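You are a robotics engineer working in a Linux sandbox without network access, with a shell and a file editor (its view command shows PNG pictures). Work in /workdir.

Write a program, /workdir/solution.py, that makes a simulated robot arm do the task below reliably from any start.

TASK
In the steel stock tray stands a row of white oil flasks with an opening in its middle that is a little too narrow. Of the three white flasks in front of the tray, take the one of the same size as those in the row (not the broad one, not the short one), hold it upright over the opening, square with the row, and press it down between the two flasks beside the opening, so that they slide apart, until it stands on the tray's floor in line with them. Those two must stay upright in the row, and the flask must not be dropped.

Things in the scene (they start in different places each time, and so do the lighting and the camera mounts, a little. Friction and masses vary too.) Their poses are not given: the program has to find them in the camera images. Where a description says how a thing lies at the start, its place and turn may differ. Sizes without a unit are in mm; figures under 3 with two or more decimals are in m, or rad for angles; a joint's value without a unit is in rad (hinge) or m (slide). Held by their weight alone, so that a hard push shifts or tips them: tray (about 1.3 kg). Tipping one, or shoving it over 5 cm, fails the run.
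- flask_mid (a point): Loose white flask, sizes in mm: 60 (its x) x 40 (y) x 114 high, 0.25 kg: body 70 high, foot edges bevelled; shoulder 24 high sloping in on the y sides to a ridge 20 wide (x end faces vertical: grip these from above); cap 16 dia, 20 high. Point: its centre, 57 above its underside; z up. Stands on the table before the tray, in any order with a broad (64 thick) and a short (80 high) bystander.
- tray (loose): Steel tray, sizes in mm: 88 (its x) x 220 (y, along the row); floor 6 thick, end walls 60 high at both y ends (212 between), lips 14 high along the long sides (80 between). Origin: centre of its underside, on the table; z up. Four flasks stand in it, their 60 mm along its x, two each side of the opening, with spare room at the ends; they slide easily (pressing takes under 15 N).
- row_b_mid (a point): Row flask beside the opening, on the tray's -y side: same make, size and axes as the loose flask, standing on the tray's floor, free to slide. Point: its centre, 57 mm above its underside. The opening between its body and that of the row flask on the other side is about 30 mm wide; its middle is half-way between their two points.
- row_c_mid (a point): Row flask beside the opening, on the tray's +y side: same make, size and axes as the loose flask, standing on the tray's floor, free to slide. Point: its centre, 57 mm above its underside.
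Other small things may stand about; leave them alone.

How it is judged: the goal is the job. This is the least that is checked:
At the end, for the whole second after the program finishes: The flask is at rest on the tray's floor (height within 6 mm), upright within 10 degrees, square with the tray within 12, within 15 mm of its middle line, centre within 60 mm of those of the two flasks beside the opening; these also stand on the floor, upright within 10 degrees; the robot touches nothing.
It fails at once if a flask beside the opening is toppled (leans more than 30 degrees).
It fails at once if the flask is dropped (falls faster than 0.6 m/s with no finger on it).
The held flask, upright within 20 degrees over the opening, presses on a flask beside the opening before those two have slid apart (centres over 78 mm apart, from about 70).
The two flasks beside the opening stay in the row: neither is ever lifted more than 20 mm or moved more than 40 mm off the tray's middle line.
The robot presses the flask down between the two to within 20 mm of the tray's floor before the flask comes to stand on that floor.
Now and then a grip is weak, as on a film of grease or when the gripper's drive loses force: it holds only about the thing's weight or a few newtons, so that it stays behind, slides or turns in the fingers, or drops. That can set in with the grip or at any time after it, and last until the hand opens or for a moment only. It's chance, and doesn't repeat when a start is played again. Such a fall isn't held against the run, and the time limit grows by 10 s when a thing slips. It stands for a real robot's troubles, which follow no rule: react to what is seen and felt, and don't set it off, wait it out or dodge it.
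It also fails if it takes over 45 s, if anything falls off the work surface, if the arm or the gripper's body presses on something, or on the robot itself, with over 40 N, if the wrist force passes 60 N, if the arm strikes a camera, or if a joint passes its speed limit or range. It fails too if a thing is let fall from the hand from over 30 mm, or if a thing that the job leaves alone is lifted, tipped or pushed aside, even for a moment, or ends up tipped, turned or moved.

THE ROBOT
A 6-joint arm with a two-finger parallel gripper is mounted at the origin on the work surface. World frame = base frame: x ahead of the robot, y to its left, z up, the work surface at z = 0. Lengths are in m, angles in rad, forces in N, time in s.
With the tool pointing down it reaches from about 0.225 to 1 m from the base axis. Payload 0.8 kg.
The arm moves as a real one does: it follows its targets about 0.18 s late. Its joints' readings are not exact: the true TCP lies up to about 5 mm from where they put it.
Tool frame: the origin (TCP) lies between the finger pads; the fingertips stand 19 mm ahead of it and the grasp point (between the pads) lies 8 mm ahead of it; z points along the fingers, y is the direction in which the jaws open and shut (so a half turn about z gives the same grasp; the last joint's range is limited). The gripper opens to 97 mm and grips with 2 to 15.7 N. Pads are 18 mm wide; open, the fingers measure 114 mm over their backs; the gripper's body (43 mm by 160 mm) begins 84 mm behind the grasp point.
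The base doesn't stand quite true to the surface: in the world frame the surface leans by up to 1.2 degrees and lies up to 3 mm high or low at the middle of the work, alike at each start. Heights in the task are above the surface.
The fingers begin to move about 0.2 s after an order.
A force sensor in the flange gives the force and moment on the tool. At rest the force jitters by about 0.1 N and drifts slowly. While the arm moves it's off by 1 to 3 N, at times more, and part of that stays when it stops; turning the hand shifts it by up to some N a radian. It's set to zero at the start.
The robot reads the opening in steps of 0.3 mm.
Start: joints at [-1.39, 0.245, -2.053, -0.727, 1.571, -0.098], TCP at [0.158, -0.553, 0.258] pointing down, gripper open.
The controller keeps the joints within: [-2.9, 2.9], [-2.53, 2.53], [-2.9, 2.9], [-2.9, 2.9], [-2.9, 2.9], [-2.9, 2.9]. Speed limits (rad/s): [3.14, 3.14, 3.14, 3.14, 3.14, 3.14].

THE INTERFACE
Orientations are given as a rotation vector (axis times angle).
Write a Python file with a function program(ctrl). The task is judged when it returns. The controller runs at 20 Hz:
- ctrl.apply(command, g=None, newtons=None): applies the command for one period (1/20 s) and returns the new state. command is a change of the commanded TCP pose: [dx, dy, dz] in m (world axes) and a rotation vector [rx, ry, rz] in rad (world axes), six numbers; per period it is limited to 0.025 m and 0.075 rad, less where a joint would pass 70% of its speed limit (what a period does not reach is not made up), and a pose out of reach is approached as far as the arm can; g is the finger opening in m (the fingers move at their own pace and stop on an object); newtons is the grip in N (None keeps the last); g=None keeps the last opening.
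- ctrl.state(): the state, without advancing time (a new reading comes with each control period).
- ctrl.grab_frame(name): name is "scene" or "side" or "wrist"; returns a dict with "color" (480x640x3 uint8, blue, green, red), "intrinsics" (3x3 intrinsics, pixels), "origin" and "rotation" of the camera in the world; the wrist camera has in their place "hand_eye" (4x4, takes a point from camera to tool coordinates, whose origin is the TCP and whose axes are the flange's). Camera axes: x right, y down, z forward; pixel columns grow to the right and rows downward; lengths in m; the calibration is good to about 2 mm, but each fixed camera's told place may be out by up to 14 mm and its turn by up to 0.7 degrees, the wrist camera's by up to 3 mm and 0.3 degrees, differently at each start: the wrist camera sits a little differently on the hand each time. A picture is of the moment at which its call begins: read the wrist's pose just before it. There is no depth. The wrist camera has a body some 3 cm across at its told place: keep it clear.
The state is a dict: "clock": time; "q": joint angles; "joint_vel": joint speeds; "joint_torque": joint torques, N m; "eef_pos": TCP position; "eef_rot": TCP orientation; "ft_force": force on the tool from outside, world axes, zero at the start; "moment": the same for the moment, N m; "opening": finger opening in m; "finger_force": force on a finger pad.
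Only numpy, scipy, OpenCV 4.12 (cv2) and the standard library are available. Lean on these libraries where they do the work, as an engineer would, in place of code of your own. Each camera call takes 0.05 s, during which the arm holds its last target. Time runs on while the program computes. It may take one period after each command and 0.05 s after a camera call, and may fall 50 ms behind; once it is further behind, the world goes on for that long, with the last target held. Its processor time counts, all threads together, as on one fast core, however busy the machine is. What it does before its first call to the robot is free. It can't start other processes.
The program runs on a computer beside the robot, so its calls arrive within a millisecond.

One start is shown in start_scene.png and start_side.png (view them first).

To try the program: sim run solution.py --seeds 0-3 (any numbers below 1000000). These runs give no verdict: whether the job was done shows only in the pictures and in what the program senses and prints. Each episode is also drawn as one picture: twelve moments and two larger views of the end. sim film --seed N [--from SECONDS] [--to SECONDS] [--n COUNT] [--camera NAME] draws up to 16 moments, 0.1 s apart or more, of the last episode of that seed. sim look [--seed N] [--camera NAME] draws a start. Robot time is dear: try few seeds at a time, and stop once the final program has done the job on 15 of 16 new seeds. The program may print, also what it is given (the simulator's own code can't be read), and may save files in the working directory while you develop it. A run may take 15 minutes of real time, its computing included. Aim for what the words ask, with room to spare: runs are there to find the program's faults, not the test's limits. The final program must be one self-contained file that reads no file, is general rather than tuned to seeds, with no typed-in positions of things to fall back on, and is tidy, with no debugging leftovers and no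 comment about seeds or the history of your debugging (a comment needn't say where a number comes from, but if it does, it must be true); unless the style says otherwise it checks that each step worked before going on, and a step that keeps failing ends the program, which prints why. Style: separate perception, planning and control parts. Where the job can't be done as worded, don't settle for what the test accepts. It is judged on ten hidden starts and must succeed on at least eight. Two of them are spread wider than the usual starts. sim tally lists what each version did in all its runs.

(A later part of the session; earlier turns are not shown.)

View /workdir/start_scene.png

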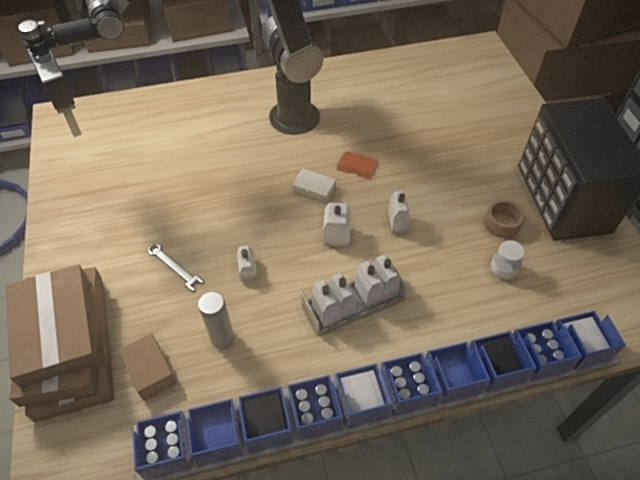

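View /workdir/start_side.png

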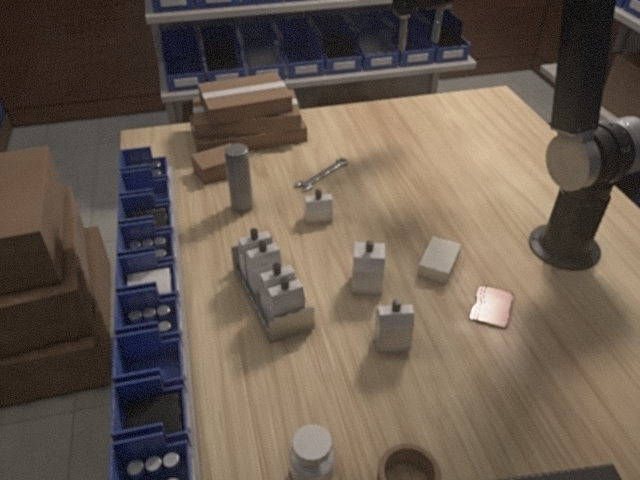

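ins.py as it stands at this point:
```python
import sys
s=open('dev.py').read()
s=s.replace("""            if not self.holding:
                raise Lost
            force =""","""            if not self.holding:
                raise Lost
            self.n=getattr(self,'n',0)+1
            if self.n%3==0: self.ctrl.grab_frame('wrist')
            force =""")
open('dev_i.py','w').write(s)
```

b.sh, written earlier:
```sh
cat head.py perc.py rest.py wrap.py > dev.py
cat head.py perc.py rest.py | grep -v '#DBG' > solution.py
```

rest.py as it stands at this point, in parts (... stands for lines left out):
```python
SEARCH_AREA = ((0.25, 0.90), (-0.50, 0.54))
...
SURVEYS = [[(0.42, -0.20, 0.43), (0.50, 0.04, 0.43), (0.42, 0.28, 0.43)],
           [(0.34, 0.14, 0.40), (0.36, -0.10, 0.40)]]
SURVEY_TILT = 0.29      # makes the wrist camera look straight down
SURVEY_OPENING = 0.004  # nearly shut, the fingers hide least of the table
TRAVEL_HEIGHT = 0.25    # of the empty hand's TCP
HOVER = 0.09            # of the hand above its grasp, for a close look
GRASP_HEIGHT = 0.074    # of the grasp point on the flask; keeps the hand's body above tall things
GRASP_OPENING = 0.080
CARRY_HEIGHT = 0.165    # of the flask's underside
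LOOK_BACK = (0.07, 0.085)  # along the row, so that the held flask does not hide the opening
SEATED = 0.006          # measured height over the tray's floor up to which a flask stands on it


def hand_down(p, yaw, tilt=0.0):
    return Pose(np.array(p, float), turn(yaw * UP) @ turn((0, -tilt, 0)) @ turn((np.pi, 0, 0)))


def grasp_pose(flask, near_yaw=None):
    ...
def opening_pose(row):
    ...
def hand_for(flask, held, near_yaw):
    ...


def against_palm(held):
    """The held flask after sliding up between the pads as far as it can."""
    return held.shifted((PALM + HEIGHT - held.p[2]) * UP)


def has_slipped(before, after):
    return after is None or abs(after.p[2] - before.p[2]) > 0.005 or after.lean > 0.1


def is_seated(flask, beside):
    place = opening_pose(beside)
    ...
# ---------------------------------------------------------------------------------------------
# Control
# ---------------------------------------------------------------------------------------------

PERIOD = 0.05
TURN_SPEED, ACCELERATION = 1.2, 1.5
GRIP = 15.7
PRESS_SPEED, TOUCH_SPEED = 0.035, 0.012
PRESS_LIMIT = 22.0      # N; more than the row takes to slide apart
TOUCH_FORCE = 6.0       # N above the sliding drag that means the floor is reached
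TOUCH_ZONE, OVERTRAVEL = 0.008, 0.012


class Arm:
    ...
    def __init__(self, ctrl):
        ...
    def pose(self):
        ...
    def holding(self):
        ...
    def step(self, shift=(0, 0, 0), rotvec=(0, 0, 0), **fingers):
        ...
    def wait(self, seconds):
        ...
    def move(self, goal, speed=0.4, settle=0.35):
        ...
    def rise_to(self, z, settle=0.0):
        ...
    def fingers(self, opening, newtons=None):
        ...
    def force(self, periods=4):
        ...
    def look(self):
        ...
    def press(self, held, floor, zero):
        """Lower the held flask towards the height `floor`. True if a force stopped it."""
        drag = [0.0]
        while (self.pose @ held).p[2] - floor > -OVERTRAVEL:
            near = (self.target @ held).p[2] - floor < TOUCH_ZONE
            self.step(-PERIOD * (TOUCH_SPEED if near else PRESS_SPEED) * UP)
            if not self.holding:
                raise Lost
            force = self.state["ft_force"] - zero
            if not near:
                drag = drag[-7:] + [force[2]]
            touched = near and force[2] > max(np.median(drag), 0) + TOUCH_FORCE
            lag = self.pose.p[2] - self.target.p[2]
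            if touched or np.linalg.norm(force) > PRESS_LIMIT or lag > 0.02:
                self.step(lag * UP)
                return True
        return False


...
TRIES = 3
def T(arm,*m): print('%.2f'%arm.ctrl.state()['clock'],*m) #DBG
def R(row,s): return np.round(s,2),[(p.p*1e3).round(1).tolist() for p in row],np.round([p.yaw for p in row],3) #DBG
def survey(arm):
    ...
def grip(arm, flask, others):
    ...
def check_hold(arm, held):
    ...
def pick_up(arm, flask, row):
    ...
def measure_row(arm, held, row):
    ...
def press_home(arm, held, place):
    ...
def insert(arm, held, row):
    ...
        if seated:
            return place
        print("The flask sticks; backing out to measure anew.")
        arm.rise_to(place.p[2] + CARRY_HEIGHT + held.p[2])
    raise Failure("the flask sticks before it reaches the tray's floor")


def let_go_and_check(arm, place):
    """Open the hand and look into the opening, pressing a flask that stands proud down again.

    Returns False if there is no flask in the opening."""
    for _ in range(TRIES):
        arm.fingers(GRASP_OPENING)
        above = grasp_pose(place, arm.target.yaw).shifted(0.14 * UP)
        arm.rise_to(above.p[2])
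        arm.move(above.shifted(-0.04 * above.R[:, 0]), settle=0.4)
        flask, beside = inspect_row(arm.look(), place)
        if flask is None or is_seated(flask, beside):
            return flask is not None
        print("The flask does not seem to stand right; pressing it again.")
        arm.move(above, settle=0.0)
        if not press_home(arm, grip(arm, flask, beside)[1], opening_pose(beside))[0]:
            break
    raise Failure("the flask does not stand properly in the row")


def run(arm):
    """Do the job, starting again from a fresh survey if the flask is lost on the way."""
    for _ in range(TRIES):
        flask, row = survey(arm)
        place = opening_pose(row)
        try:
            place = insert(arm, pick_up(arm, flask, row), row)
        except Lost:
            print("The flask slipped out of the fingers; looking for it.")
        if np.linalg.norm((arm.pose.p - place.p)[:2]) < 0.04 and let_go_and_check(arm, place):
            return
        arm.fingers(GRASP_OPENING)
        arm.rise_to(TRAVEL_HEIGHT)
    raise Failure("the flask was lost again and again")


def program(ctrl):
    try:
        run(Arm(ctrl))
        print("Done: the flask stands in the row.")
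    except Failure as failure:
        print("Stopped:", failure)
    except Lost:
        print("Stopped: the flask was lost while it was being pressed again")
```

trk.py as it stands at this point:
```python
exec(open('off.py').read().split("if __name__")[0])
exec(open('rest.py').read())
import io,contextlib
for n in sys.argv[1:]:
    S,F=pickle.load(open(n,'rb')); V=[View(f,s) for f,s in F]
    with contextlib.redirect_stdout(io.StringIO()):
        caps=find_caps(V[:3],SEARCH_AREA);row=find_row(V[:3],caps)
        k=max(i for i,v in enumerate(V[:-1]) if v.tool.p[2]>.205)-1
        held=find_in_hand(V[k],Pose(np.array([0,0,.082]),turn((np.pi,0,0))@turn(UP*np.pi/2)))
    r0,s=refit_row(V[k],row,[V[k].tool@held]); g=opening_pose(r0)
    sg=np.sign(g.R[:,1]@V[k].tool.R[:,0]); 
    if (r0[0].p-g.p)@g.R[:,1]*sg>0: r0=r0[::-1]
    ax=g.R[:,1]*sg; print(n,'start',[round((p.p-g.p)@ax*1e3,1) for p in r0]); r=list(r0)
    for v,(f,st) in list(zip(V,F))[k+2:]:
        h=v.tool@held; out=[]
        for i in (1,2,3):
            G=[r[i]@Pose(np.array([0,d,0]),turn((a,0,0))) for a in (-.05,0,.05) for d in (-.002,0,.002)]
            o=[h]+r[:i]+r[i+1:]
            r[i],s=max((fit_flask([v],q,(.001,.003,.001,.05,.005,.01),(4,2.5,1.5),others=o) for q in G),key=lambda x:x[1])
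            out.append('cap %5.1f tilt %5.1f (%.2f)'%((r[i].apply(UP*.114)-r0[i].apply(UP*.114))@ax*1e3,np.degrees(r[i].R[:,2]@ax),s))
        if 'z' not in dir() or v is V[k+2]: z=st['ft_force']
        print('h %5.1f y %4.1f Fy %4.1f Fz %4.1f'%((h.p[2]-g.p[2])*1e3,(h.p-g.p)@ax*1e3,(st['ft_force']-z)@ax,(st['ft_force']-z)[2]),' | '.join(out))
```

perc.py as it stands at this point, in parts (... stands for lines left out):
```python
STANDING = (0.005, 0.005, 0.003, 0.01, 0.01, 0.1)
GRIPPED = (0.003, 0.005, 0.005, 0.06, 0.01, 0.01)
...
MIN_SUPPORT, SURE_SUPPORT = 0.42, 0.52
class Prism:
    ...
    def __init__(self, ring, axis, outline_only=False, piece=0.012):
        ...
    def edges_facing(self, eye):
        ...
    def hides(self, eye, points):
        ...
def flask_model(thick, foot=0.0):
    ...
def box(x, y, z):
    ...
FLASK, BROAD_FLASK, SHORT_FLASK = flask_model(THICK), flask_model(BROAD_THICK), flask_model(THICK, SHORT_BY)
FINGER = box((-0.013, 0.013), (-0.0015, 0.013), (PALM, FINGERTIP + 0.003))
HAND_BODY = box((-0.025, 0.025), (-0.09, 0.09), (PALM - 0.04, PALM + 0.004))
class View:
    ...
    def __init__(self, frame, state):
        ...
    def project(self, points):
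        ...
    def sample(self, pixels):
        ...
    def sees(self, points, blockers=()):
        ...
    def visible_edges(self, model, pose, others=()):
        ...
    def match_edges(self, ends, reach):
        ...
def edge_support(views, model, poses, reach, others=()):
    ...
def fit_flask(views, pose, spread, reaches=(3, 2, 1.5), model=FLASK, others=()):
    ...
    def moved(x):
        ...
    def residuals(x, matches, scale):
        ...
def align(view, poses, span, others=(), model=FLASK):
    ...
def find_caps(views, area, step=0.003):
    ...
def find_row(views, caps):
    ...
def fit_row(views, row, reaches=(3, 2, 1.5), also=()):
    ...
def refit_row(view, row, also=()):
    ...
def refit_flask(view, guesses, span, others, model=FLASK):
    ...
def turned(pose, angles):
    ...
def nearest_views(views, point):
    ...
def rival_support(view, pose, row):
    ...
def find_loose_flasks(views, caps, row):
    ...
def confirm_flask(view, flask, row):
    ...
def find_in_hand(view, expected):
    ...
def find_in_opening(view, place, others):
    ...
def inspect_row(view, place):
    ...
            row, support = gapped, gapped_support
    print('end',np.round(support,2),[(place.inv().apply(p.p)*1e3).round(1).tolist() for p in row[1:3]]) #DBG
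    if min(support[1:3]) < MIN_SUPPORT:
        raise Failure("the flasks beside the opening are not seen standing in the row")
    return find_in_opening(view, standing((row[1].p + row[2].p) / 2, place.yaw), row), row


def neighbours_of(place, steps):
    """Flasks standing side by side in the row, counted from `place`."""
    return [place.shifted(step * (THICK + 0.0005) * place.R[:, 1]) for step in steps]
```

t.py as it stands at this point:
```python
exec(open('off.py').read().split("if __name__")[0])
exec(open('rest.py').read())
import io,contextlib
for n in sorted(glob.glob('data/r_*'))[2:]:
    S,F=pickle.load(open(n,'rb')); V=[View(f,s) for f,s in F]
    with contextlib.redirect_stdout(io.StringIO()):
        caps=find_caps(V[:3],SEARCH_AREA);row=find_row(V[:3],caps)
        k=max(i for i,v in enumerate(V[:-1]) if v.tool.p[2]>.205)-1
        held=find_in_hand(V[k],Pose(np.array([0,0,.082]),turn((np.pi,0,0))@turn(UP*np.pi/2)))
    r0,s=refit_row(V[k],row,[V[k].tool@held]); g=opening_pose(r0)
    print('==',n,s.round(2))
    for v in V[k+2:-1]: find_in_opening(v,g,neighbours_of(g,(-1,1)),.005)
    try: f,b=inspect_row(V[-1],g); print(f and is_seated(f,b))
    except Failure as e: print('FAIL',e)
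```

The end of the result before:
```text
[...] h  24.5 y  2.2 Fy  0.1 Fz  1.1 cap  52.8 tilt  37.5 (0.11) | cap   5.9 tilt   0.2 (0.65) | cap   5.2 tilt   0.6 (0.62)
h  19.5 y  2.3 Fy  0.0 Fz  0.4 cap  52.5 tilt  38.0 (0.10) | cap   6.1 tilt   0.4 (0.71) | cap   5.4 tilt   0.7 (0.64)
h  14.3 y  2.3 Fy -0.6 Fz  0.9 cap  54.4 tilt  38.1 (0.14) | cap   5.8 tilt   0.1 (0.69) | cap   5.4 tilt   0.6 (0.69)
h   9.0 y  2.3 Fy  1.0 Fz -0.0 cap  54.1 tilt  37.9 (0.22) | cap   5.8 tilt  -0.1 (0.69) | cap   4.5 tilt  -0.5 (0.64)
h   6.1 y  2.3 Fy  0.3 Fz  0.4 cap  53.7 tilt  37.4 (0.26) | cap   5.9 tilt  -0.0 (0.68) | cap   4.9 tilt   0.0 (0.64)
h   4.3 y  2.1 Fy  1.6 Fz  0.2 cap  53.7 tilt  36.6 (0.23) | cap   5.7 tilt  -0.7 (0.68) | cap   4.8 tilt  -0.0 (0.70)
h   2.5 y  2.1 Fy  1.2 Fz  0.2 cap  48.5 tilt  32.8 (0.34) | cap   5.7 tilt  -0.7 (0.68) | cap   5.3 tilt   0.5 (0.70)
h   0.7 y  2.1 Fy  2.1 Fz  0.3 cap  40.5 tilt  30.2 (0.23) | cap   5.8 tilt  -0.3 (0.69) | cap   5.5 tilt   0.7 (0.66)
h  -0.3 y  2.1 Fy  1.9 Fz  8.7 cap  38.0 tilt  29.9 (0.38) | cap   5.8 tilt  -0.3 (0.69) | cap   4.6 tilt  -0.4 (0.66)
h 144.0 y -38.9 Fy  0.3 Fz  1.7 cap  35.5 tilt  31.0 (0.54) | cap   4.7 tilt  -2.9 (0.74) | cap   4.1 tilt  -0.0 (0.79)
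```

```bash
cd /workdir; python3 - <<'E'
s=open('rest.py').read()
s=s.replace('''def has_slipped(''','''def twist_at(height, start):
    """The hand's turn about the vertical at each height of a press that began at `start`.

    Pushed squarely and high up, the row flasks tilt before they slide and can stay jammed so.
    A slight twist to and fro pushes their ends in turn, which walks their feet outwards."""
    top = min(start, TWIST_TOP)
    strokes = max((top - TWIST_END) // TWIST_STROKE, 0)
    return TWIST * np.sin(np.pi * np.clip((top - height) / TWIST_STROKE, 0, strokes))


def has_slipped(''')
s=s.replace("SEATED = 0.006","TWIST, TWIST_STROKE = 0.055, 0.011  # rad, and the descent per swing out and back\nTWIST_TOP, TWIST_END = 0.066, 0.018\nSEATED = 0.006",1)
s=s.replace("PRESS_SPEED, TOUCH_SPEED = 0.035, 0.012","PRESS_SPEED, TOUCH_SPEED = 0.022, 0.012")
s=s.replace('''        drag = [0.0]
''','''        drag, start = [0.0], (self.target @ held).p[2] - floor
''').replace('''            near = (self.target @ held).p[2] - floor < TOUCH_ZONE
            self.step(-PERIOD * (TOUCH_SPEED if near else PRESS_SPEED) * UP)
''','''            height = (self.target @ held).p[2] - floor
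            near = height < TOUCH_ZONE
            descent = PERIOD * (TOUCH_SPEED if near else PRESS_SPEED)
            self.step(-descent * UP, (twist_at(height - descent, start) - twist_at(height, start)) * UP)
''')
open('rest.py','w').write(s)
s=open('trk.py').read().replace("for i in (1,2,3):","for i in (2,3):")
open('trk.py','w').write(s)
E
sh b.sh; python3 ins.py; sed -i 's/self.n%3==0/self.n%5==0/' dev_i.py; for s in 25 1015; do sim run dev_i.py --seeds $s | grep -e data/ -e Done -e Stop -e peaks -e end -e pressed; done; python3 trk.py $(ls -tr data/r_* | tail -2); sim tally | tail -2
```

```text
  peaks (forces smoothed over 0.04 s; joint_speed as a share of its limit): {'wrist_N': 9.01, 'joint_speed': 0.51}
    21.57 pressed True -2.4
    end [0.83 0.78 0.78 0.85] [[1.6, -41.5, -0.1], [-1.2, 38.7, 0.3]]
    Done: the flask stands in the row.
    data/r_219176379.pkl
  peaks (forces smoothed over 0.04 s; joint_speed as a share of its limit): {'wrist_N': 11.59, 'joint_speed': 0.5}
    20.67 pressed True -3.0
    end [0.74 0.73 0.71 0.73] [[0.4, -42.0, -1.8], [-1.9, 38.2, -2.0]]
    Done: the flask stands in the row.
    data/r_219253574.pkl
data/r_219176379.pkl start [np.float64(-75.3), np.float64(-34.7), np.float64(34.7), np.float64(76.2)]
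h 100.7 y  0.4 Fy  0.0 Fz  0.0 cap  -0.4 tilt  -0.7 (0.78) | cap  -0.3 tilt  -0.3 (0.83)
h  94.6 y  0.5 Fy  0.4 Fz -0.6 cap  -0.2 tilt  -0.0 (0.72) | cap  -0.3 tilt  -0.1 (0.80)
h  89.1 y  0.4 Fy  0.9 Fz -0.6 cap  -0.3 tilt  -0.3 (0.74) | cap  -0.3 tilt  -0.1 (0.79)
h  83.6 y  0.4 Fy  0.5 Fz -0.9 cap  -0.4 tilt  -0.5 (0.75) | cap  -0.3 tilt  -0.1 (0.77)
h  78.2 y  0.3 Fy -0.7 Fz  0.6 cap  -0.1 tilt   0.1 (0.77) | cap  -0.5 tilt  -0.3 (0.79)
h  73.3 y -0.0 Fy -0.3 Fz  2.1 cap   3.0 tilt   1.5 (0.76) | cap   0.3 tilt  -0.1 (0.77)
h  67.5 y  0.3 Fy  1.3 Fz  3.1 cap   9.4 tilt   6.0 (0.73) | cap   6.6 tilt   2.9 (0.68)
h  60.8 y  0.6 Fy  0.5 Fz  0.2 cap  12.2 tilt   6.6 (0.80) | cap  10.3 tilt   5.3 (0.72)
h  56.0 y  0.5 Fy  0.2 Fz  1.4 cap  12.7 tilt   6.6 (0.82) | cap  11.0 tilt   5.6 (0.71)
h  50.6 y  0.5 Fy  1.2 Fz  0.4 cap  13.0 tilt   6.3 (0.76) | cap  12.4 tilt   6.2 (0.74)
h  45.2 y  0.4 Fy  0.6 Fz  1.5 cap  13.8 tilt   6.6 (0.71) | cap  12.9 tilt   6.5 (0.75)
h  39.6 y  0.5 Fy  0.4 Fz  1.0 cap  14.6 tilt   7.2 (0.71) | cap  13.5 tilt   6.5 (0.74)
h  34.2 y  0.4 Fy -0.5 Fz  1.7 cap  15.3 tilt   6.8 (0.71) | cap  14.1 tilt   6.4 (0.68)
h  28.7 y  0.3 Fy -1.7 Fz  0.2 cap  11.8 tilt   4.7 (0.68) | cap  10.5 tilt   4.9 (0.56)
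h  23.1 y  0.4 Fy -0.0 Fz  0.7 cap   6.5 tilt   1.4 (0.69) | cap   4.4 tilt  -0.1 (0.69)
h  17.5 y  0.4 Fy -0.4 Fz  0.2 cap   6.2 tilt   0.3 (0.73) | cap   4.4 tilt  -0.2 (0.69)
h  12.2 y  0.4 Fy -0.2 Fz  0.6 cap   6.0 tilt  -0.3 (0.72) | cap   4.4 tilt  -0.1 (0.70)
h   9.0 y  0.4 Fy  0.1 Fz  1.5 cap   5.9 tilt  -0.5 (0.69) | cap   4.0 tilt  -0.5 (0.73)
h   6.0 y  0.4 Fy -0.7 Fz  1.0 cap   5.8 tilt  -1.1 (0.66) | cap   4.5 tilt   0.0 (0.71)
h   2.9 y  0.4 Fy -0.0 Fz  1.3 cap   5.8 tilt  -0.0 (0.68) | cap   4.4 tilt  -0.1 (0.72)
h   0.7 y  0.3 Fy  1.0 Fz  9.0 cap   5.7 tilt  -0.3 (0.62) | cap   4.4 tilt  -0.0 (0.68)
h 139.7 y -42.2 Fy  0.8 Fz  2.1 cap   6.8 tilt  -0.9 (0.84) | cap   5.3 tilt  -0.3 (0.80)
data/r_219253574.pkl start [np.float64(-75.0), np.float64(-34.6), np.float64(34.6), np.float64(74.9)]
h  98.5 y  0.3 Fy  0.0 Fz  0.0 cap   0.1 tilt  -0.2 (0.74) | cap   0.4 tilt   0.8 (0.74)
h  92.5 y  0.1 Fy  0.4 Fz -0.5 cap   0.0 tilt   0.1 (0.66) | cap   0.3 tilt   0.7 (0.75)
h  87.0 y  0.2 Fy  0.6 Fz -0.2 cap  -0.0 tilt  -0.0 (0.71) | cap   0.2 tilt   0.6 (0.69)
h  81.5 y  0.2 Fy  0.6 Fz  0.2 cap   0.0 tilt   0.1 (0.73) | cap   0.3 tilt   0.8 (0.74)
h  76.2 y  0.1 Fy -0.9 Fz  1.2 cap   1.2 tilt   0.7 (0.82) | cap   0.3 tilt   0.6 (0.75)
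h  70.8 y  0.1 Fy -1.5 Fz  1.7 cap   5.3 tilt   2.5 (0.83) | cap   4.7 tilt   2.6 (0.73)
h  65.5 y  0.8 Fy  1.0 Fz  2.8 cap  11.8 tilt   6.0 (0.80) | cap  11.5 tilt   6.0 (0.72)
h  59.4 y  0.7 Fy  0.6 Fz  0.6 cap  13.8 tilt   7.5 (0.69) | cap  13.7 tilt   6.9 (0.72)
h  53.9 y  0.2 Fy  1.1 Fz  1.6 cap  15.1 tilt   8.1 (0.75) | cap  15.2 tilt   7.7 (0.70)
h  48.5 y  0.1 Fy  2.6 Fz  0.8 cap  16.4 tilt   8.9 (0.74) | cap  16.5 tilt   8.4 (0.73)
h  43.0 y -0.3 Fy  0.2 Fz  2.0 cap  16.1 tilt   8.4 (0.65) | cap  16.3 tilt   8.2 (0.72)
h  37.6 y -0.4 Fy  0.2 Fz  1.0 cap  17.0 tilt   8.6 (0.70) | cap  17.2 tilt   8.5 (0.72)
h  32.1 y -0.6 Fy  0.9 Fz  1.9 cap  18.8 tilt   9.7 (0.65) | cap  19.0 tilt   9.6 (0.64)
h  26.4 y -0.8 Fy -0.7 Fz  1.8 cap  17.2 tilt   8.9 (0.55) | cap  17.2 tilt   9.0 (0.65)
h  21.0 y -0.7 Fy -0.0 Fz  1.4 cap  12.1 tilt   4.5 (0.66) | cap  11.6 tilt   4.0 (0.69)
h  15.4 y -0.7 Fy -0.3 Fz  1.7 cap   6.7 tilt   0.7 (0.65) | cap   6.2 tilt   0.4 (0.73)
h  10.1 y -0.7 Fy -0.4 Fz  0.7 cap   6.6 tilt   0.2 (0.75) | cap   6.3 tilt   0.5 (0.72)
h   6.8 y -0.6 Fy -0.9 Fz  2.0 cap   6.6 tilt   0.6 (0.67) | cap   6.4 tilt   0.5 (0.69)
h   3.8 y -0.5 Fy -0.8 Fz  2.0 cap   6.8 tilt   0.7 (0.65) | cap   5.9 tilt  -0.3 (0.67)
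h   0.8 y -0.5 Fy -0.5 Fz  1.3 cap   7.0 tilt   1.5 (0.63) | cap   6.7 tilt   0.5 (0.66)
h  -1.7 y  0.2 Fy -0.3 Fz  6.6 cap   7.2 tilt   0.9 (0.67) | cap   6.1 tilt  -0.2 (0.65)
h  -2.1 y  1.3 Fy  0.7 Fz 12.3 cap   7.1 tilt   0.4 (0.65) | cap   5.8 tilt  -0.6 (0.67)
h 137.8 y -43.1 Fy  0.7 Fz  2.4 cap   7.6 tilt   0.6 (0.73) | cap   6.9 tilt   0.1 (0.76)
version 14, dev_i.py: 2 runs, on seeds 25,1015; peak wrist force 12 N, highest fall 0 mm, largest shift of a thing to be left alone 7 mm
The program as it stands hasn't run.
```

```bash
cd /workdir; python3 - <<'E'
s=open('rest.py').read()
s=s.replace("TWIST, TWIST_STROKE = 0.055, 0.011","TWIST, TWIST_STROKE = 0.085, 0.007").replace("TWIST_TOP, TWIST_END = 0.066, 0.018","TWIST_TOP, TWIST_END = 0.060, 0.017")
s=s.replace("PRESS_SPEED, TOUCH_SPEED = 0.022, 0.012","PRESS_SPEED, SLOW_SPEED = 0.030, 0.013")
s=s.replace("(TOUCH_SPEED if near else PRESS_SPEED)","(SLOW_SPEED if height < TWIST_TOP else PRESS_SPEED)")
open('rest.py','w').write(s)
E
sh b.sh; python3 ins.py; sed -i 's/self.n%3==0/self.n%6==0/' dev_i.py; for s in 25 1015; do sim run dev_i.py --seeds $s | grep -e data/ -e Done -e Stop -e peaks -e end -e pressed; done; python3 trk.py $(ls -tr data/r_* | tail -2); sim tally | tail -2
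```

```text
  peaks (forces smoothed over 0.04 s; joint_speed as a share of its limit): {'wrist_N': 9.35, 'joint_speed': 0.51}
    22.04 pressed True -2.5
    end [0.76 0.74 0.79 0.89] [[0.3, -43.2, 1.0], [-0.8, 39.5, -0.5]]
    Done: the flask stands in the row.
    data/r_219383174.pkl
  peaks (forces smoothed over 0.04 s; joint_speed as a share of its limit): {'wrist_N': 9.24, 'joint_speed': 0.5}
    22.00 pressed True -2.9
    end [0.74 0.72 0.71 0.74] [[-0.3, -43.1, -2.0], [-1.8, 39.8, -2.1]]
    Done: the flask stands in the row.
    data/r_219430228.pkl
data/r_219383174.pkl start [np.float64(-75.4), np.float64(-34.7), np.float64(34.7), np.float64(76.2)]
h  95.4 y -0.0 Fy  0.0 Fz  0.0 cap  -0.0 tilt  -0.1 (0.66) | cap  -0.4 tilt  -0.4 (0.80)
h  86.1 y -0.0 Fy -0.5 Fz  0.2 cap  -0.1 tilt  -0.3 (0.71) | cap  -0.3 tilt  -0.3 (0.78)
h  77.2 y -0.1 Fy -1.2 Fz -0.1 cap  -0.2 tilt   0.3 (0.75) | cap  -0.4 tilt  -0.2 (0.76)
h  69.1 y -0.8 Fy -1.3 Fz  3.0 cap   4.2 tilt   2.2 (0.79) | cap   1.5 tilt   0.8 (0.72)
h  59.4 y -0.0 Fy -0.1 Fz  1.2 cap  13.1 tilt   6.6 (0.73) | cap  11.1 tilt   5.7 (0.70)
h  55.5 y -0.1 Fy  0.2 Fz  0.2 cap  13.4 tilt   7.0 (0.78) | cap  12.2 tilt   6.3 (0.71)
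h  51.8 y -0.0 Fy -0.7 Fz  1.1 cap  14.2 tilt   6.7 (0.82) | cap  13.1 tilt   6.7 (0.70)
h  47.9 y -0.0 Fy -0.1 Fz  0.8 cap  12.9 tilt   5.7 (0.70) | cap  12.2 tilt   6.3 (0.70)
h  44.1 y -0.1 Fy -0.4 Fz  1.2 cap  16.4 tilt   7.9 (0.75) | cap  15.3 tilt   7.8 (0.72)
h  40.0 y -0.0 Fy -1.4 Fz  1.4 cap  13.7 tilt   6.2 (0.71) | cap  12.5 tilt   6.1 (0.70)
h  36.4 y  0.0 Fy -1.6 Fz  1.6 cap  17.1 tilt   7.4 (0.77) | cap  16.0 tilt   7.5 (0.64)
h  32.1 y -0.1 Fy -0.8 Fz  0.9 cap  13.7 tilt   5.0 (0.66) | cap  12.2 tilt   4.9 (0.69)
h  28.4 y -0.2 Fy -0.9 Fz  0.9 cap  10.3 tilt   2.8 (0.70) | cap   8.6 tilt   2.0 (0.57)
h  24.3 y -0.0 Fy -1.3 Fz  0.9 cap   7.6 tilt   0.4 (0.69) | cap   5.8 tilt  -0.1 (0.70)
h  20.4 y  0.1 Fy -0.2 Fz -0.5 cap   7.9 tilt   0.2 (0.75) | cap   6.3 tilt  -0.0 (0.72)
h  16.6 y  0.0 Fy -1.1 Fz  0.2 cap   7.7 tilt   0.1 (0.67) | cap   6.2 tilt  -0.0 (0.69)
h  12.7 y  0.0 Fy -0.0 Fz  0.3 cap   7.8 tilt   0.6 (0.63) | cap   6.2 tilt  -0.1 (0.71)
h   9.0 y -0.0 Fy -1.3 Fz -0.2 cap   7.8 tilt   0.3 (0.67) | cap   6.2 tilt  -0.1 (0.67)
h   5.0 y -0.0 Fy -1.1 Fz -0.0 cap   7.8 tilt   0.6 (0.66) | cap   6.3 tilt   0.0 (0.72)
h   1.2 y -0.0 Fy -1.0 Fz -0.7 cap   7.7 tilt  -1.3 (0.68) | cap   6.3 tilt   0.1 (0.72)
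h  -2.0 y -0.1 Fy -0.1 Fz  7.2 cap   7.6 tilt  -0.2 (0.71) | cap   6.3 tilt  -0.1 (0.69)
h  -2.4 y -0.3 Fy  0.3 Fz 10.7 cap   7.6 tilt  -0.5 (0.70) | cap   6.3 tilt  -0.1 (0.69)
h 141.6 y -42.2 Fy -0.6 Fz  2.4 cap   8.8 tilt   1.1 (0.80) | cap   7.1 tilt  -0.5 (0.78)
data/r_219430228.pkl start [np.float64(-75.1), np.float64(-34.7), np.float64(34.7), np.float64(75.0)]
h  94.2 y -0.4 Fy  0.0 Fz  0.0 cap   0.2 tilt   0.3 (0.75) | cap   0.2 tilt   0.4 (0.74)
h  84.9 y -0.5 Fy -0.1 Fz  0.3 cap   0.2 tilt   0.2 (0.69) | cap   0.2 tilt   0.5 (0.73)
h  75.9 y -0.5 Fy -0.8 Fz -0.4 cap   0.0 tilt  -0.1 (0.72) | cap   0.1 tilt   0.7 (0.74)
h  67.5 y -0.7 Fy -1.3 Fz  2.6 cap   4.5 tilt   2.3 (0.82) | cap   4.1 tilt   2.6 (0.67)
h  58.8 y -0.2 Fy  0.9 Fz  1.2 cap  12.5 tilt   6.6 (0.76) | cap  12.1 tilt   6.2 (0.71)
h  54.2 y -0.4 Fy  0.2 Fz  1.0 cap  12.9 tilt   6.8 (0.72) | cap  13.0 tilt   6.6 (0.76)
h  50.6 y -0.5 Fy  0.3 Fz  1.8 cap  14.9 tilt   8.1 (0.77) | cap  14.8 tilt   7.5 (0.73)
h  46.5 y -0.5 Fy  0.4 Fz  1.2 cap  13.4 tilt   7.3 (0.66) | cap  13.5 tilt   6.9 (0.73)
h  42.8 y -0.3 Fy -0.1 Fz  1.1 cap  16.8 tilt   9.0 (0.72) | cap  16.8 tilt   8.2 (0.70)
h  38.8 y -0.5 Fy -0.4 Fz  0.9 cap  14.3 tilt   7.1 (0.70) | cap  13.9 tilt   6.5 (0.72)
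h  35.1 y -0.7 Fy  0.1 Fz  1.4 cap  16.8 tilt   7.9 (0.70) | cap  17.5 tilt   8.4 (0.68)
h  30.9 y -1.0 Fy -0.4 Fz  0.2 cap  13.4 tilt   5.8 (0.65) | cap  13.2 tilt   5.6 (0.70)
h  27.2 y -0.8 Fy -0.7 Fz  1.2 cap  11.6 tilt   3.5 (0.61) | cap  11.2 tilt   3.8 (0.59)
h  23.0 y -0.9 Fy -0.2 Fz  1.1 cap   7.4 tilt   0.4 (0.66) | cap   6.9 tilt   0.6 (0.65)
h  19.2 y -0.4 Fy  0.9 Fz -0.1 cap   7.9 tilt   0.5 (0.67) | cap   7.6 tilt   0.7 (0.64)
h  15.4 y -0.4 Fy -0.4 Fz  0.1 cap   7.7 tilt  -0.2 (0.65) | cap   7.7 tilt   0.6 (0.68)
h  11.4 y -0.5 Fy -0.3 Fz -0.6 cap   7.8 tilt   0.5 (0.68) | cap   7.1 tilt  -0.1 (0.69)
h   7.7 y -0.5 Fy -0.3 Fz -0.1 cap   7.7 tilt   0.5 (0.66) | cap   7.4 tilt   0.3 (0.64)
h   3.8 y -0.5 Fy -1.1 Fz -0.3 cap   7.5 tilt   0.5 (0.65) | cap   7.5 tilt   0.4 (0.67)
h  -0.1 y -0.6 Fy -1.0 Fz -0.1 cap   7.6 tilt   0.4 (0.64) | cap   7.4 tilt   0.3 (0.64)
h  -3.9 y -0.5 Fy -0.9 Fz  6.0 cap   7.6 tilt   1.1 (0.64) | cap   6.8 tilt  -0.4 (0.65)
h  -4.1 y -0.1 Fy -0.7 Fz 10.6 cap   7.7 tilt   1.1 (0.68) | cap   7.3 tilt   0.2 (0.69)
h 137.7 y -40.0 Fy  0.3 Fz  2.0 cap   8.4 tilt   0.7 (0.72) | cap   7.7 tilt   0.1 (0.77)
version 15, dev_i.py: 2 runs, on seeds 25,1015; peak wrist force 9 N, highest fall 0 mm, largest shift of a thing to be left alone 8 mm
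The program as it stands hasn't run.
```

```bash
cd /workdir; python3 - <<'E'
s=open('rest.py').read()
s=s.replace("TWIST, TWIST_STROKE = 0.085, 0.007","TWIST, TWIST_STROKE = 0.07, 0.006").replace("TWIST_TOP, TWIST_END = 0.060, 0.017","TWIST_TOP, TWIST_END = 0.054, 0.017")
s=s.replace("SEATED = 0.006","NUDGE = 0.005           # along the row, to right an end flask against the tray's wall\nSEATED = 0.006",1)
a=s.index("def let_go_and_check"); b=s.index("def run(")
s=s[:a]+'''def let_go_and_check(arm, place):
    """Open the hand and look at the row; press the flask again or right an end flask if need be.

    Returns False if there is no flask in the opening."""
    for tries_left in reversed(range(TRIES)):
        arm.fingers(GRASP_OPENING)
        above = grasp_pose(place, arm.target.yaw).shifted(0.14 * UP)
        arm.rise_to(above.p[2])
        arm.move(above.shifted(-0.04 * above.R[:, 0]), settle=0.4)
        view = arm.look()
        flask, row = inspect_row(view, place)
        if flask is None:
            return False
        seated, outwards = is_seated(flask, row), find_leaning_end(view, row)
        if seated and outwards is None:
            return True
        fault = "an end flask of the row leans" if seated else "the flask does not stand right in the row"
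        if not tries_left or arm.state["clock"] > LAST_CORRECTION:
            raise Failure(fault)
        print(f"Correcting: {fault}.")
        arm.move(above, settle=0.0)
        _, held = grip(arm, flask, row)
        if seated:
            for shift in (NUDGE, -NUDGE):
                arm.move(arm.target.shifted(shift * outwards), speed=0.012)
        else:
            press_home(arm, held, opening_pose(row))


'''+s[b:]
s=s.replace("TRIES = 3\n","TRIES = 3\nLAST_CORRECTION = 35.0  # s; a correction begun later would not end in time\n")
s=s.replace("while it was being pressed again","during a correction")
open('rest.py','w').write(s)
s=open('perc.py').read()
s=s.replace("def neighbours_of",'''def find_leaning_end(view, row):
    """The direction along the row to an end flask that leans outwards, or None."""
    for end, inner in ((row[0], row[1]), (row[3], row[2])):
        outwards = inner.R[:, 1] * np.sign((end.p - inner.p) @ inner.R[:, 1])
        foot = inner.p + THICK * outwards
        guesses = [Pose(foot, turn(angle * np.cross(UP, outwards)) @ inner.R) for angle in (0, 0.13, 0.2)]
        upright, leaning = (refit_flask(view, group, 0.005, [inner])[1] for group in (guesses[:1], guesses[1:]))
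        print('lean',round(upright,2),round(leaning,2)) #DBG
        if leaning > max(upright + 0.1, SURE_SUPPORT):
            return outwards
    return None


def neighbours_of''')
open('perc.py','w').write(s)
E
sed -i 's/    try: f,b=inspect_row(V\[-1\],g); print(f and is_seated(f,b))/    try: f,b=inspect_row(V[-1],g); print(f and is_seated(f,b), find_leaning_end(V[-1],b))/; /for v in V\[k+2:-1\]/d; s/\[2:\]:/[15:]:/' t.py; python3 t.py | grep -v -e ^opening -e ^end| paste -sd' ' | sed 's/==/\n/g'
sh b.sh; sed 's/TWIST, TWIST_STROKE = 0.07/TWIST, TWIST_STROKE = 0.0/' dev.py > notwist.py; sim run notwist.py --seeds 25 | tail -22; sim tally | tail -2
```

```text

 data/r_217607344.pkl [0.73 0.72 0.62 0.3 ] lean 0.77 0.29 lean 0.81 0.31 True None 
 data/r_217886146.pkl [0.7  0.69 0.63 0.3 ] lean 0.72 0.39 lean 0.84 0.43 True None 
 data/r_217886464.pkl [0.31 0.65 0.77 0.7 ] lean 0.82 0.47 lean 0.72 0.45 True None 
 data/r_217886660.pkl [0.59 0.76 0.69 0.77] lean 0.88 0.44 lean 0.74 0.42 True None 
 data/r_217888637.pkl [0.66 0.72 0.63 0.38] lean 0.73 0.41 lean 0.81 0.4 True None 
 data/r_217923062.pkl [0.74 0.75 0.61 0.36] lean 0.72 0.3 lean 0.77 0.43 True None 
 data/r_217924838.pkl [0.69 0.72 0.71 0.79] lean 0.86 0.47 lean 0.78 0.49 True None 
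 data/r_217925811.pkl [0.35 0.66 0.74 0.8 ] lean 0.88 0.35 lean 0.76 0.32 True None 
 data/r_217930057.pkl [0.7  0.65 0.63 0.73] lean 0.76 0.49 lean 0.87 0.49 True None 
 data/r_217970835.pkl [0.81 0.8  0.78 0.18] lean 0.4 0.79 True [0.07895443 0.99687626 0.00197769] 
 data/r_217979086.pkl [0.77 0.67 0.68 0.  ] lean 0.75 0.49 lean 0.8 0.47 True None 
 data/r_217984981.pkl [0.73 0.63 0.63 0.66] lean 0.82 0.42 lean 0.78 0.52 True None 
 data/r_217986513.pkl [0.5  0.73 0.84 0.85] lean 0.89 0.45 lean 0.79 0.43 True None 
 data/r_218102549.pkl [0.8  0.68 0.68 0.48] lean 0.74 0.44 lean 0.75 0.41 True None 
 data/r_218159701.pkl [0.63 0.68 0.7  0.55] lean 0.7 0.39 lean 0.81 0.41 True None 
 data/r_218212700.pkl [0.83 0.78 0.77 0.63] lean 0.75 0.37 lean 0.86 0.44 True None 
 data/r_218279919.pkl [0.66 0.67 0.73 0.75] lean 0.86 0.5 lean 0.77 0.5 True None 
 data/r_218352643.pkl [0.4  0.61 0.61 0.71] lean 0.78 0.47 lean 0.76 0.39 True None 
 data/r_218840177.pkl [0.82 0.79 0.78 0.38] lean 0.42 0.78 True [0.08000647 0.99679295 0.00166782] 
 data/r_218901560.pkl [0.75 0.72 0.66 0.44] lean 0.47 0.8 True [ 0.25929094  0.96579448 -0.00303937] 
 data/r_218967133.pkl [0.47 0.66 0.81 0.77] lean 0.79 0.48 lean 0.71 0.29 True None 
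 data/r_219176379.pkl [0.84 0.79 0.77 0.39] lean 0.81 0.51 lean 0.91 0.54 True None 
 data/r_219253574.pkl [0.73 0.76 0.65 0.56] lean 0.75 0.36 lean 0.73 0.38 True None 
 data/r_219383174.pkl [0.82 0.8  0.79 0.35] lean 0.78 0.45 lean 0.92 0.5 True None 
 data/r_219430228.pkl [0.73 0.74 0.68 0.5 ] lean 0.75 0.45 lean 0.74 0.34 True None
    9.49 grip 0.06 15.7
    inhand [-1.3 -1.4 80.7] [ 1.3 -0.2] 0.75
    inhand [-1.7 -0.5 81.4] [ 1.2 -0.6] 0.68
    inhand [-2.1 -1.6 80.8] [ 1.6 -0.1] 0.76
    13.47 row [0.84 0.8  0.77 0.36] [[653.7, -74.5, 8.7], [649.6, -115.8, 9.0], [645.7, -185.1, 10.4], [642.0, -225.8, 8.3]] [3.055 3.059 3.058 3.063]
    inhand [-1.7 -2.1 81.2] [1.3 0.2] 0.79
    opening [-0.3  0.8 -2.6] 0.004 0.8
    21.12 pressed True -2.6
    end [0.43 0.84 0.82 0.87] [[1.4, -41.9, -0.1], [-0.9, 37.3, -0.8]]
    opening [-1.3  0.7 -0.6] 0.005 0.83
    lean 0.43 0.77
    Correcting: an end flask of the row leans.
    25.76 at [ 0.649  -0.1498  0.0077] 3.061 0.78
    26.51 grip 0.06 15.7
    end [0.83 0.82 0.78 0.93] [[1.3, -41.9, -0.3], [-0.8, 37.5, -0.6]]
    opening [-1.2  0.3 -0.3] 0.004 0.81
    lean 0.84 0.44
    lean 0.93 0.48
    Done: the flask stands in the row.
    data/r_219569056.pkl
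seed 25 drawn, picture: /workdir/pics/film_61_25.png
1 run
version 16, notwist.py: 1 runs, on seeds 25; peak wrist force 10 N, highest fall 0 mm, largest shift of a thing to be left alone 6 mm
The program as it stands hasn't run.
```

```bash
cd /workdir; python3 - <<'E'
s=open('perc.py').read()
s=s.replace('''        upright, leaning = (refit_flask(view, group, 0.005, [inner])[1] for group in (guesses[:1], guesses[1:]))
''','''        _, upright = refit_flask(view, guesses[:1], 0.005, [inner])
        _, leaning = refit_flask(view, guesses[1:], 0.005, [inner])
''');open('perc.py','w').write(s)
E
sh b.sh; grep -n -i -e dbg -e seed solution.py; awk 'length>110' solution.py; (sim run solution.py --seeds 2000-2007; sim run solution.py --seeds 2008-2015) | grep -v -e drawn -e printed | sed 's/(forces.*limit)//'; sim tally | tail -1
python3 -c "
import cv2,numpy as np,glob
I=[cv2.imread(glob.glob(f'pics/film_*_{s}.png')[0]) for s in range(2000,2016)]
t=[cv2.putText(np.hstack([i[675:,170:470],cv2.resize(i[740:1080,760:1080],(300,450))]),str(2000+k),(5,440),0,.8,(0,0,255),2) for k,i in enumerate(I)]
cv2.imwrite('a.png',np.vstack([np.hstack(t[i:i+4]) for i in range(0,16,4)]))"
```

View /workdir/a.png

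```text
seed 2000: ran (24.79 s, 1.64 s of it while the program computed)
  peaks : {'wrist_N': 8.91, 'joint_speed': 0.27}
    Done: the flask stands in the row.
seed 2001: ran (25.55 s, 1.8 s of it while the program computed)
  peaks : {'wrist_N': 7.92, 'joint_speed': 0.28}
    Done: the flask stands in the row.
seed 2002: ran (25.83 s, 2.03 s of it while the program computed)
  peaks : {'wrist_N': 8.03, 'joint_speed': 0.27}
    Done: the flask stands in the row.
seed 2003: ran (24.9 s, 1.95 s of it while the program computed)
  peaks : {'wrist_N': 8.04, 'joint_speed': 0.27}
    Done: the flask stands in the row.
seed 2004: ran (25.73 s, 1.38 s of it while the program computed)
  peaks : {'wrist_N': 8.48, 'joint_speed': 0.35}
    Done: the flask stands in the row.
seed 2005: ran (25.46 s, 1.36 s of it while the program computed)
  peaks : {'wrist_N': 9.57, 'joint_speed': 0.27}
    Done: the flask stands in the row.
seed 2006: ran (24.19 s, 1.54 s of it while the program computed)
  peaks : {'wrist_N': 9.94, 'joint_speed': 0.27}
    Done: the flask stands in the row.
seed 2007: ran (25.08 s, 1.43 s of it while the program computed)
  peaks : {'wrist_N': 8.87, 'joint_speed': 0.51}
    Done: the flask stands in the row.
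8 run
seed 2008: ran (25.12 s, 1.68 s of it while the program computed)
  peaks : {'wrist_N': 9.95, 'joint_speed': 0.36}
    Done: the flask stands in the row.
seed 2009: ran (26.42 s, 1.52 s of it while the program computed)
  peaks : {'wrist_N': 10.19, 'joint_speed': 0.39}
    Done: the flask stands in the row.
seed 2010: ran (25.48 s, 1.83 s of it while the program computed)
  peaks : {'wrist_N': 8.87, 'joint_speed': 0.33}
    Done: the flask stands in the row.
seed 2011: ran (27.85 s, 1.45 s of it while the program computed)
  peaks : {'wrist_N': 9.4, 'joint_speed': 0.36}
    Done: the flask stands in the row.
seed 2012: ran (24.62 s, 1.52 s of it while the program computed)
  peaks : {'wrist_N': 7.66, 'joint_speed': 0.44}
    Done: the flask stands in the row.
seed 2013: ran (25.05 s, 1.3 s of it while the program computed)
  peaks : {'wrist_N': 9.71, 'joint_speed': 0.45}
    Done: the flask stands in the row.
seed 2014: ran (24.68 s, 1.58 s of it while the program computed)
  peaks : {'wrist_N': 12.46, 'joint_speed': 0.49}
    Done: the flask stands in the row.
seed 2015: ran (26.62 s, 1.67 s of it while the program computed)
  peaks : {'wrist_N': 8.14, 'joint_speed': 0.41}
    Done: the flask stands in the row.
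8 run
version 17, solution.py as it stands: 16 runs, on seeds 2000-2015; peak wrist force 12 N, highest fall 0 mm, largest shift of a thing to be left alone 8 mm
```

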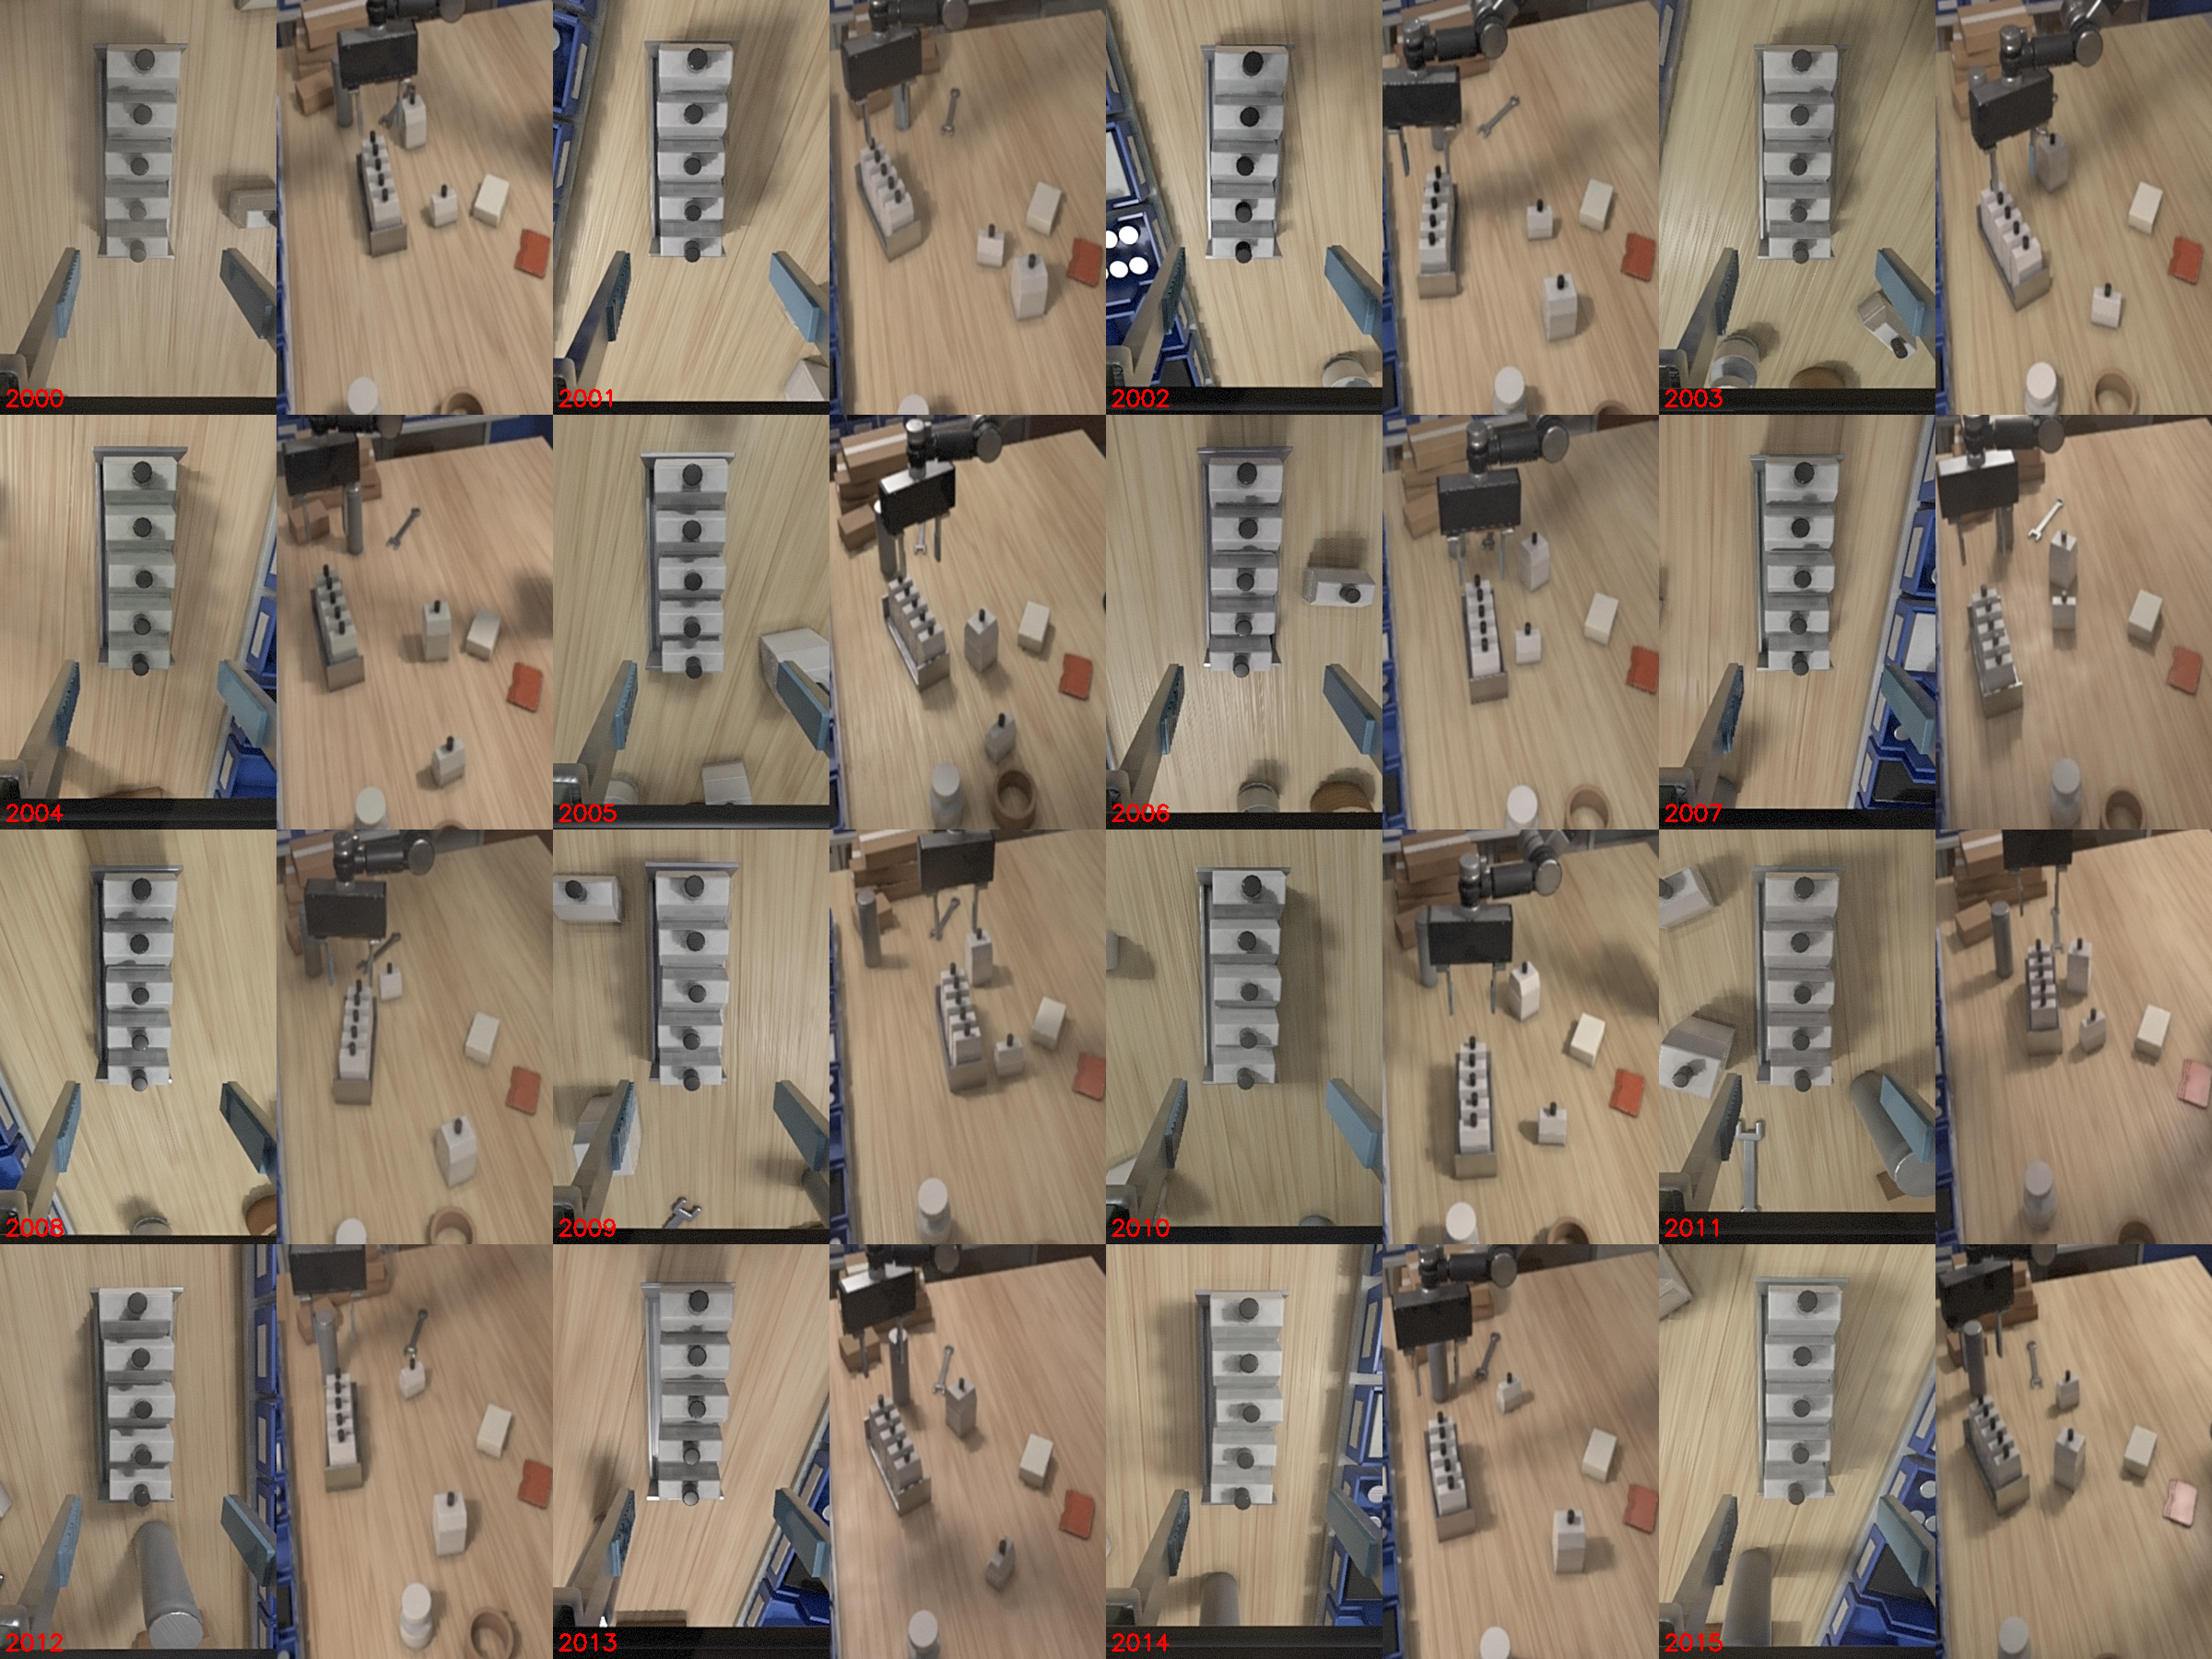

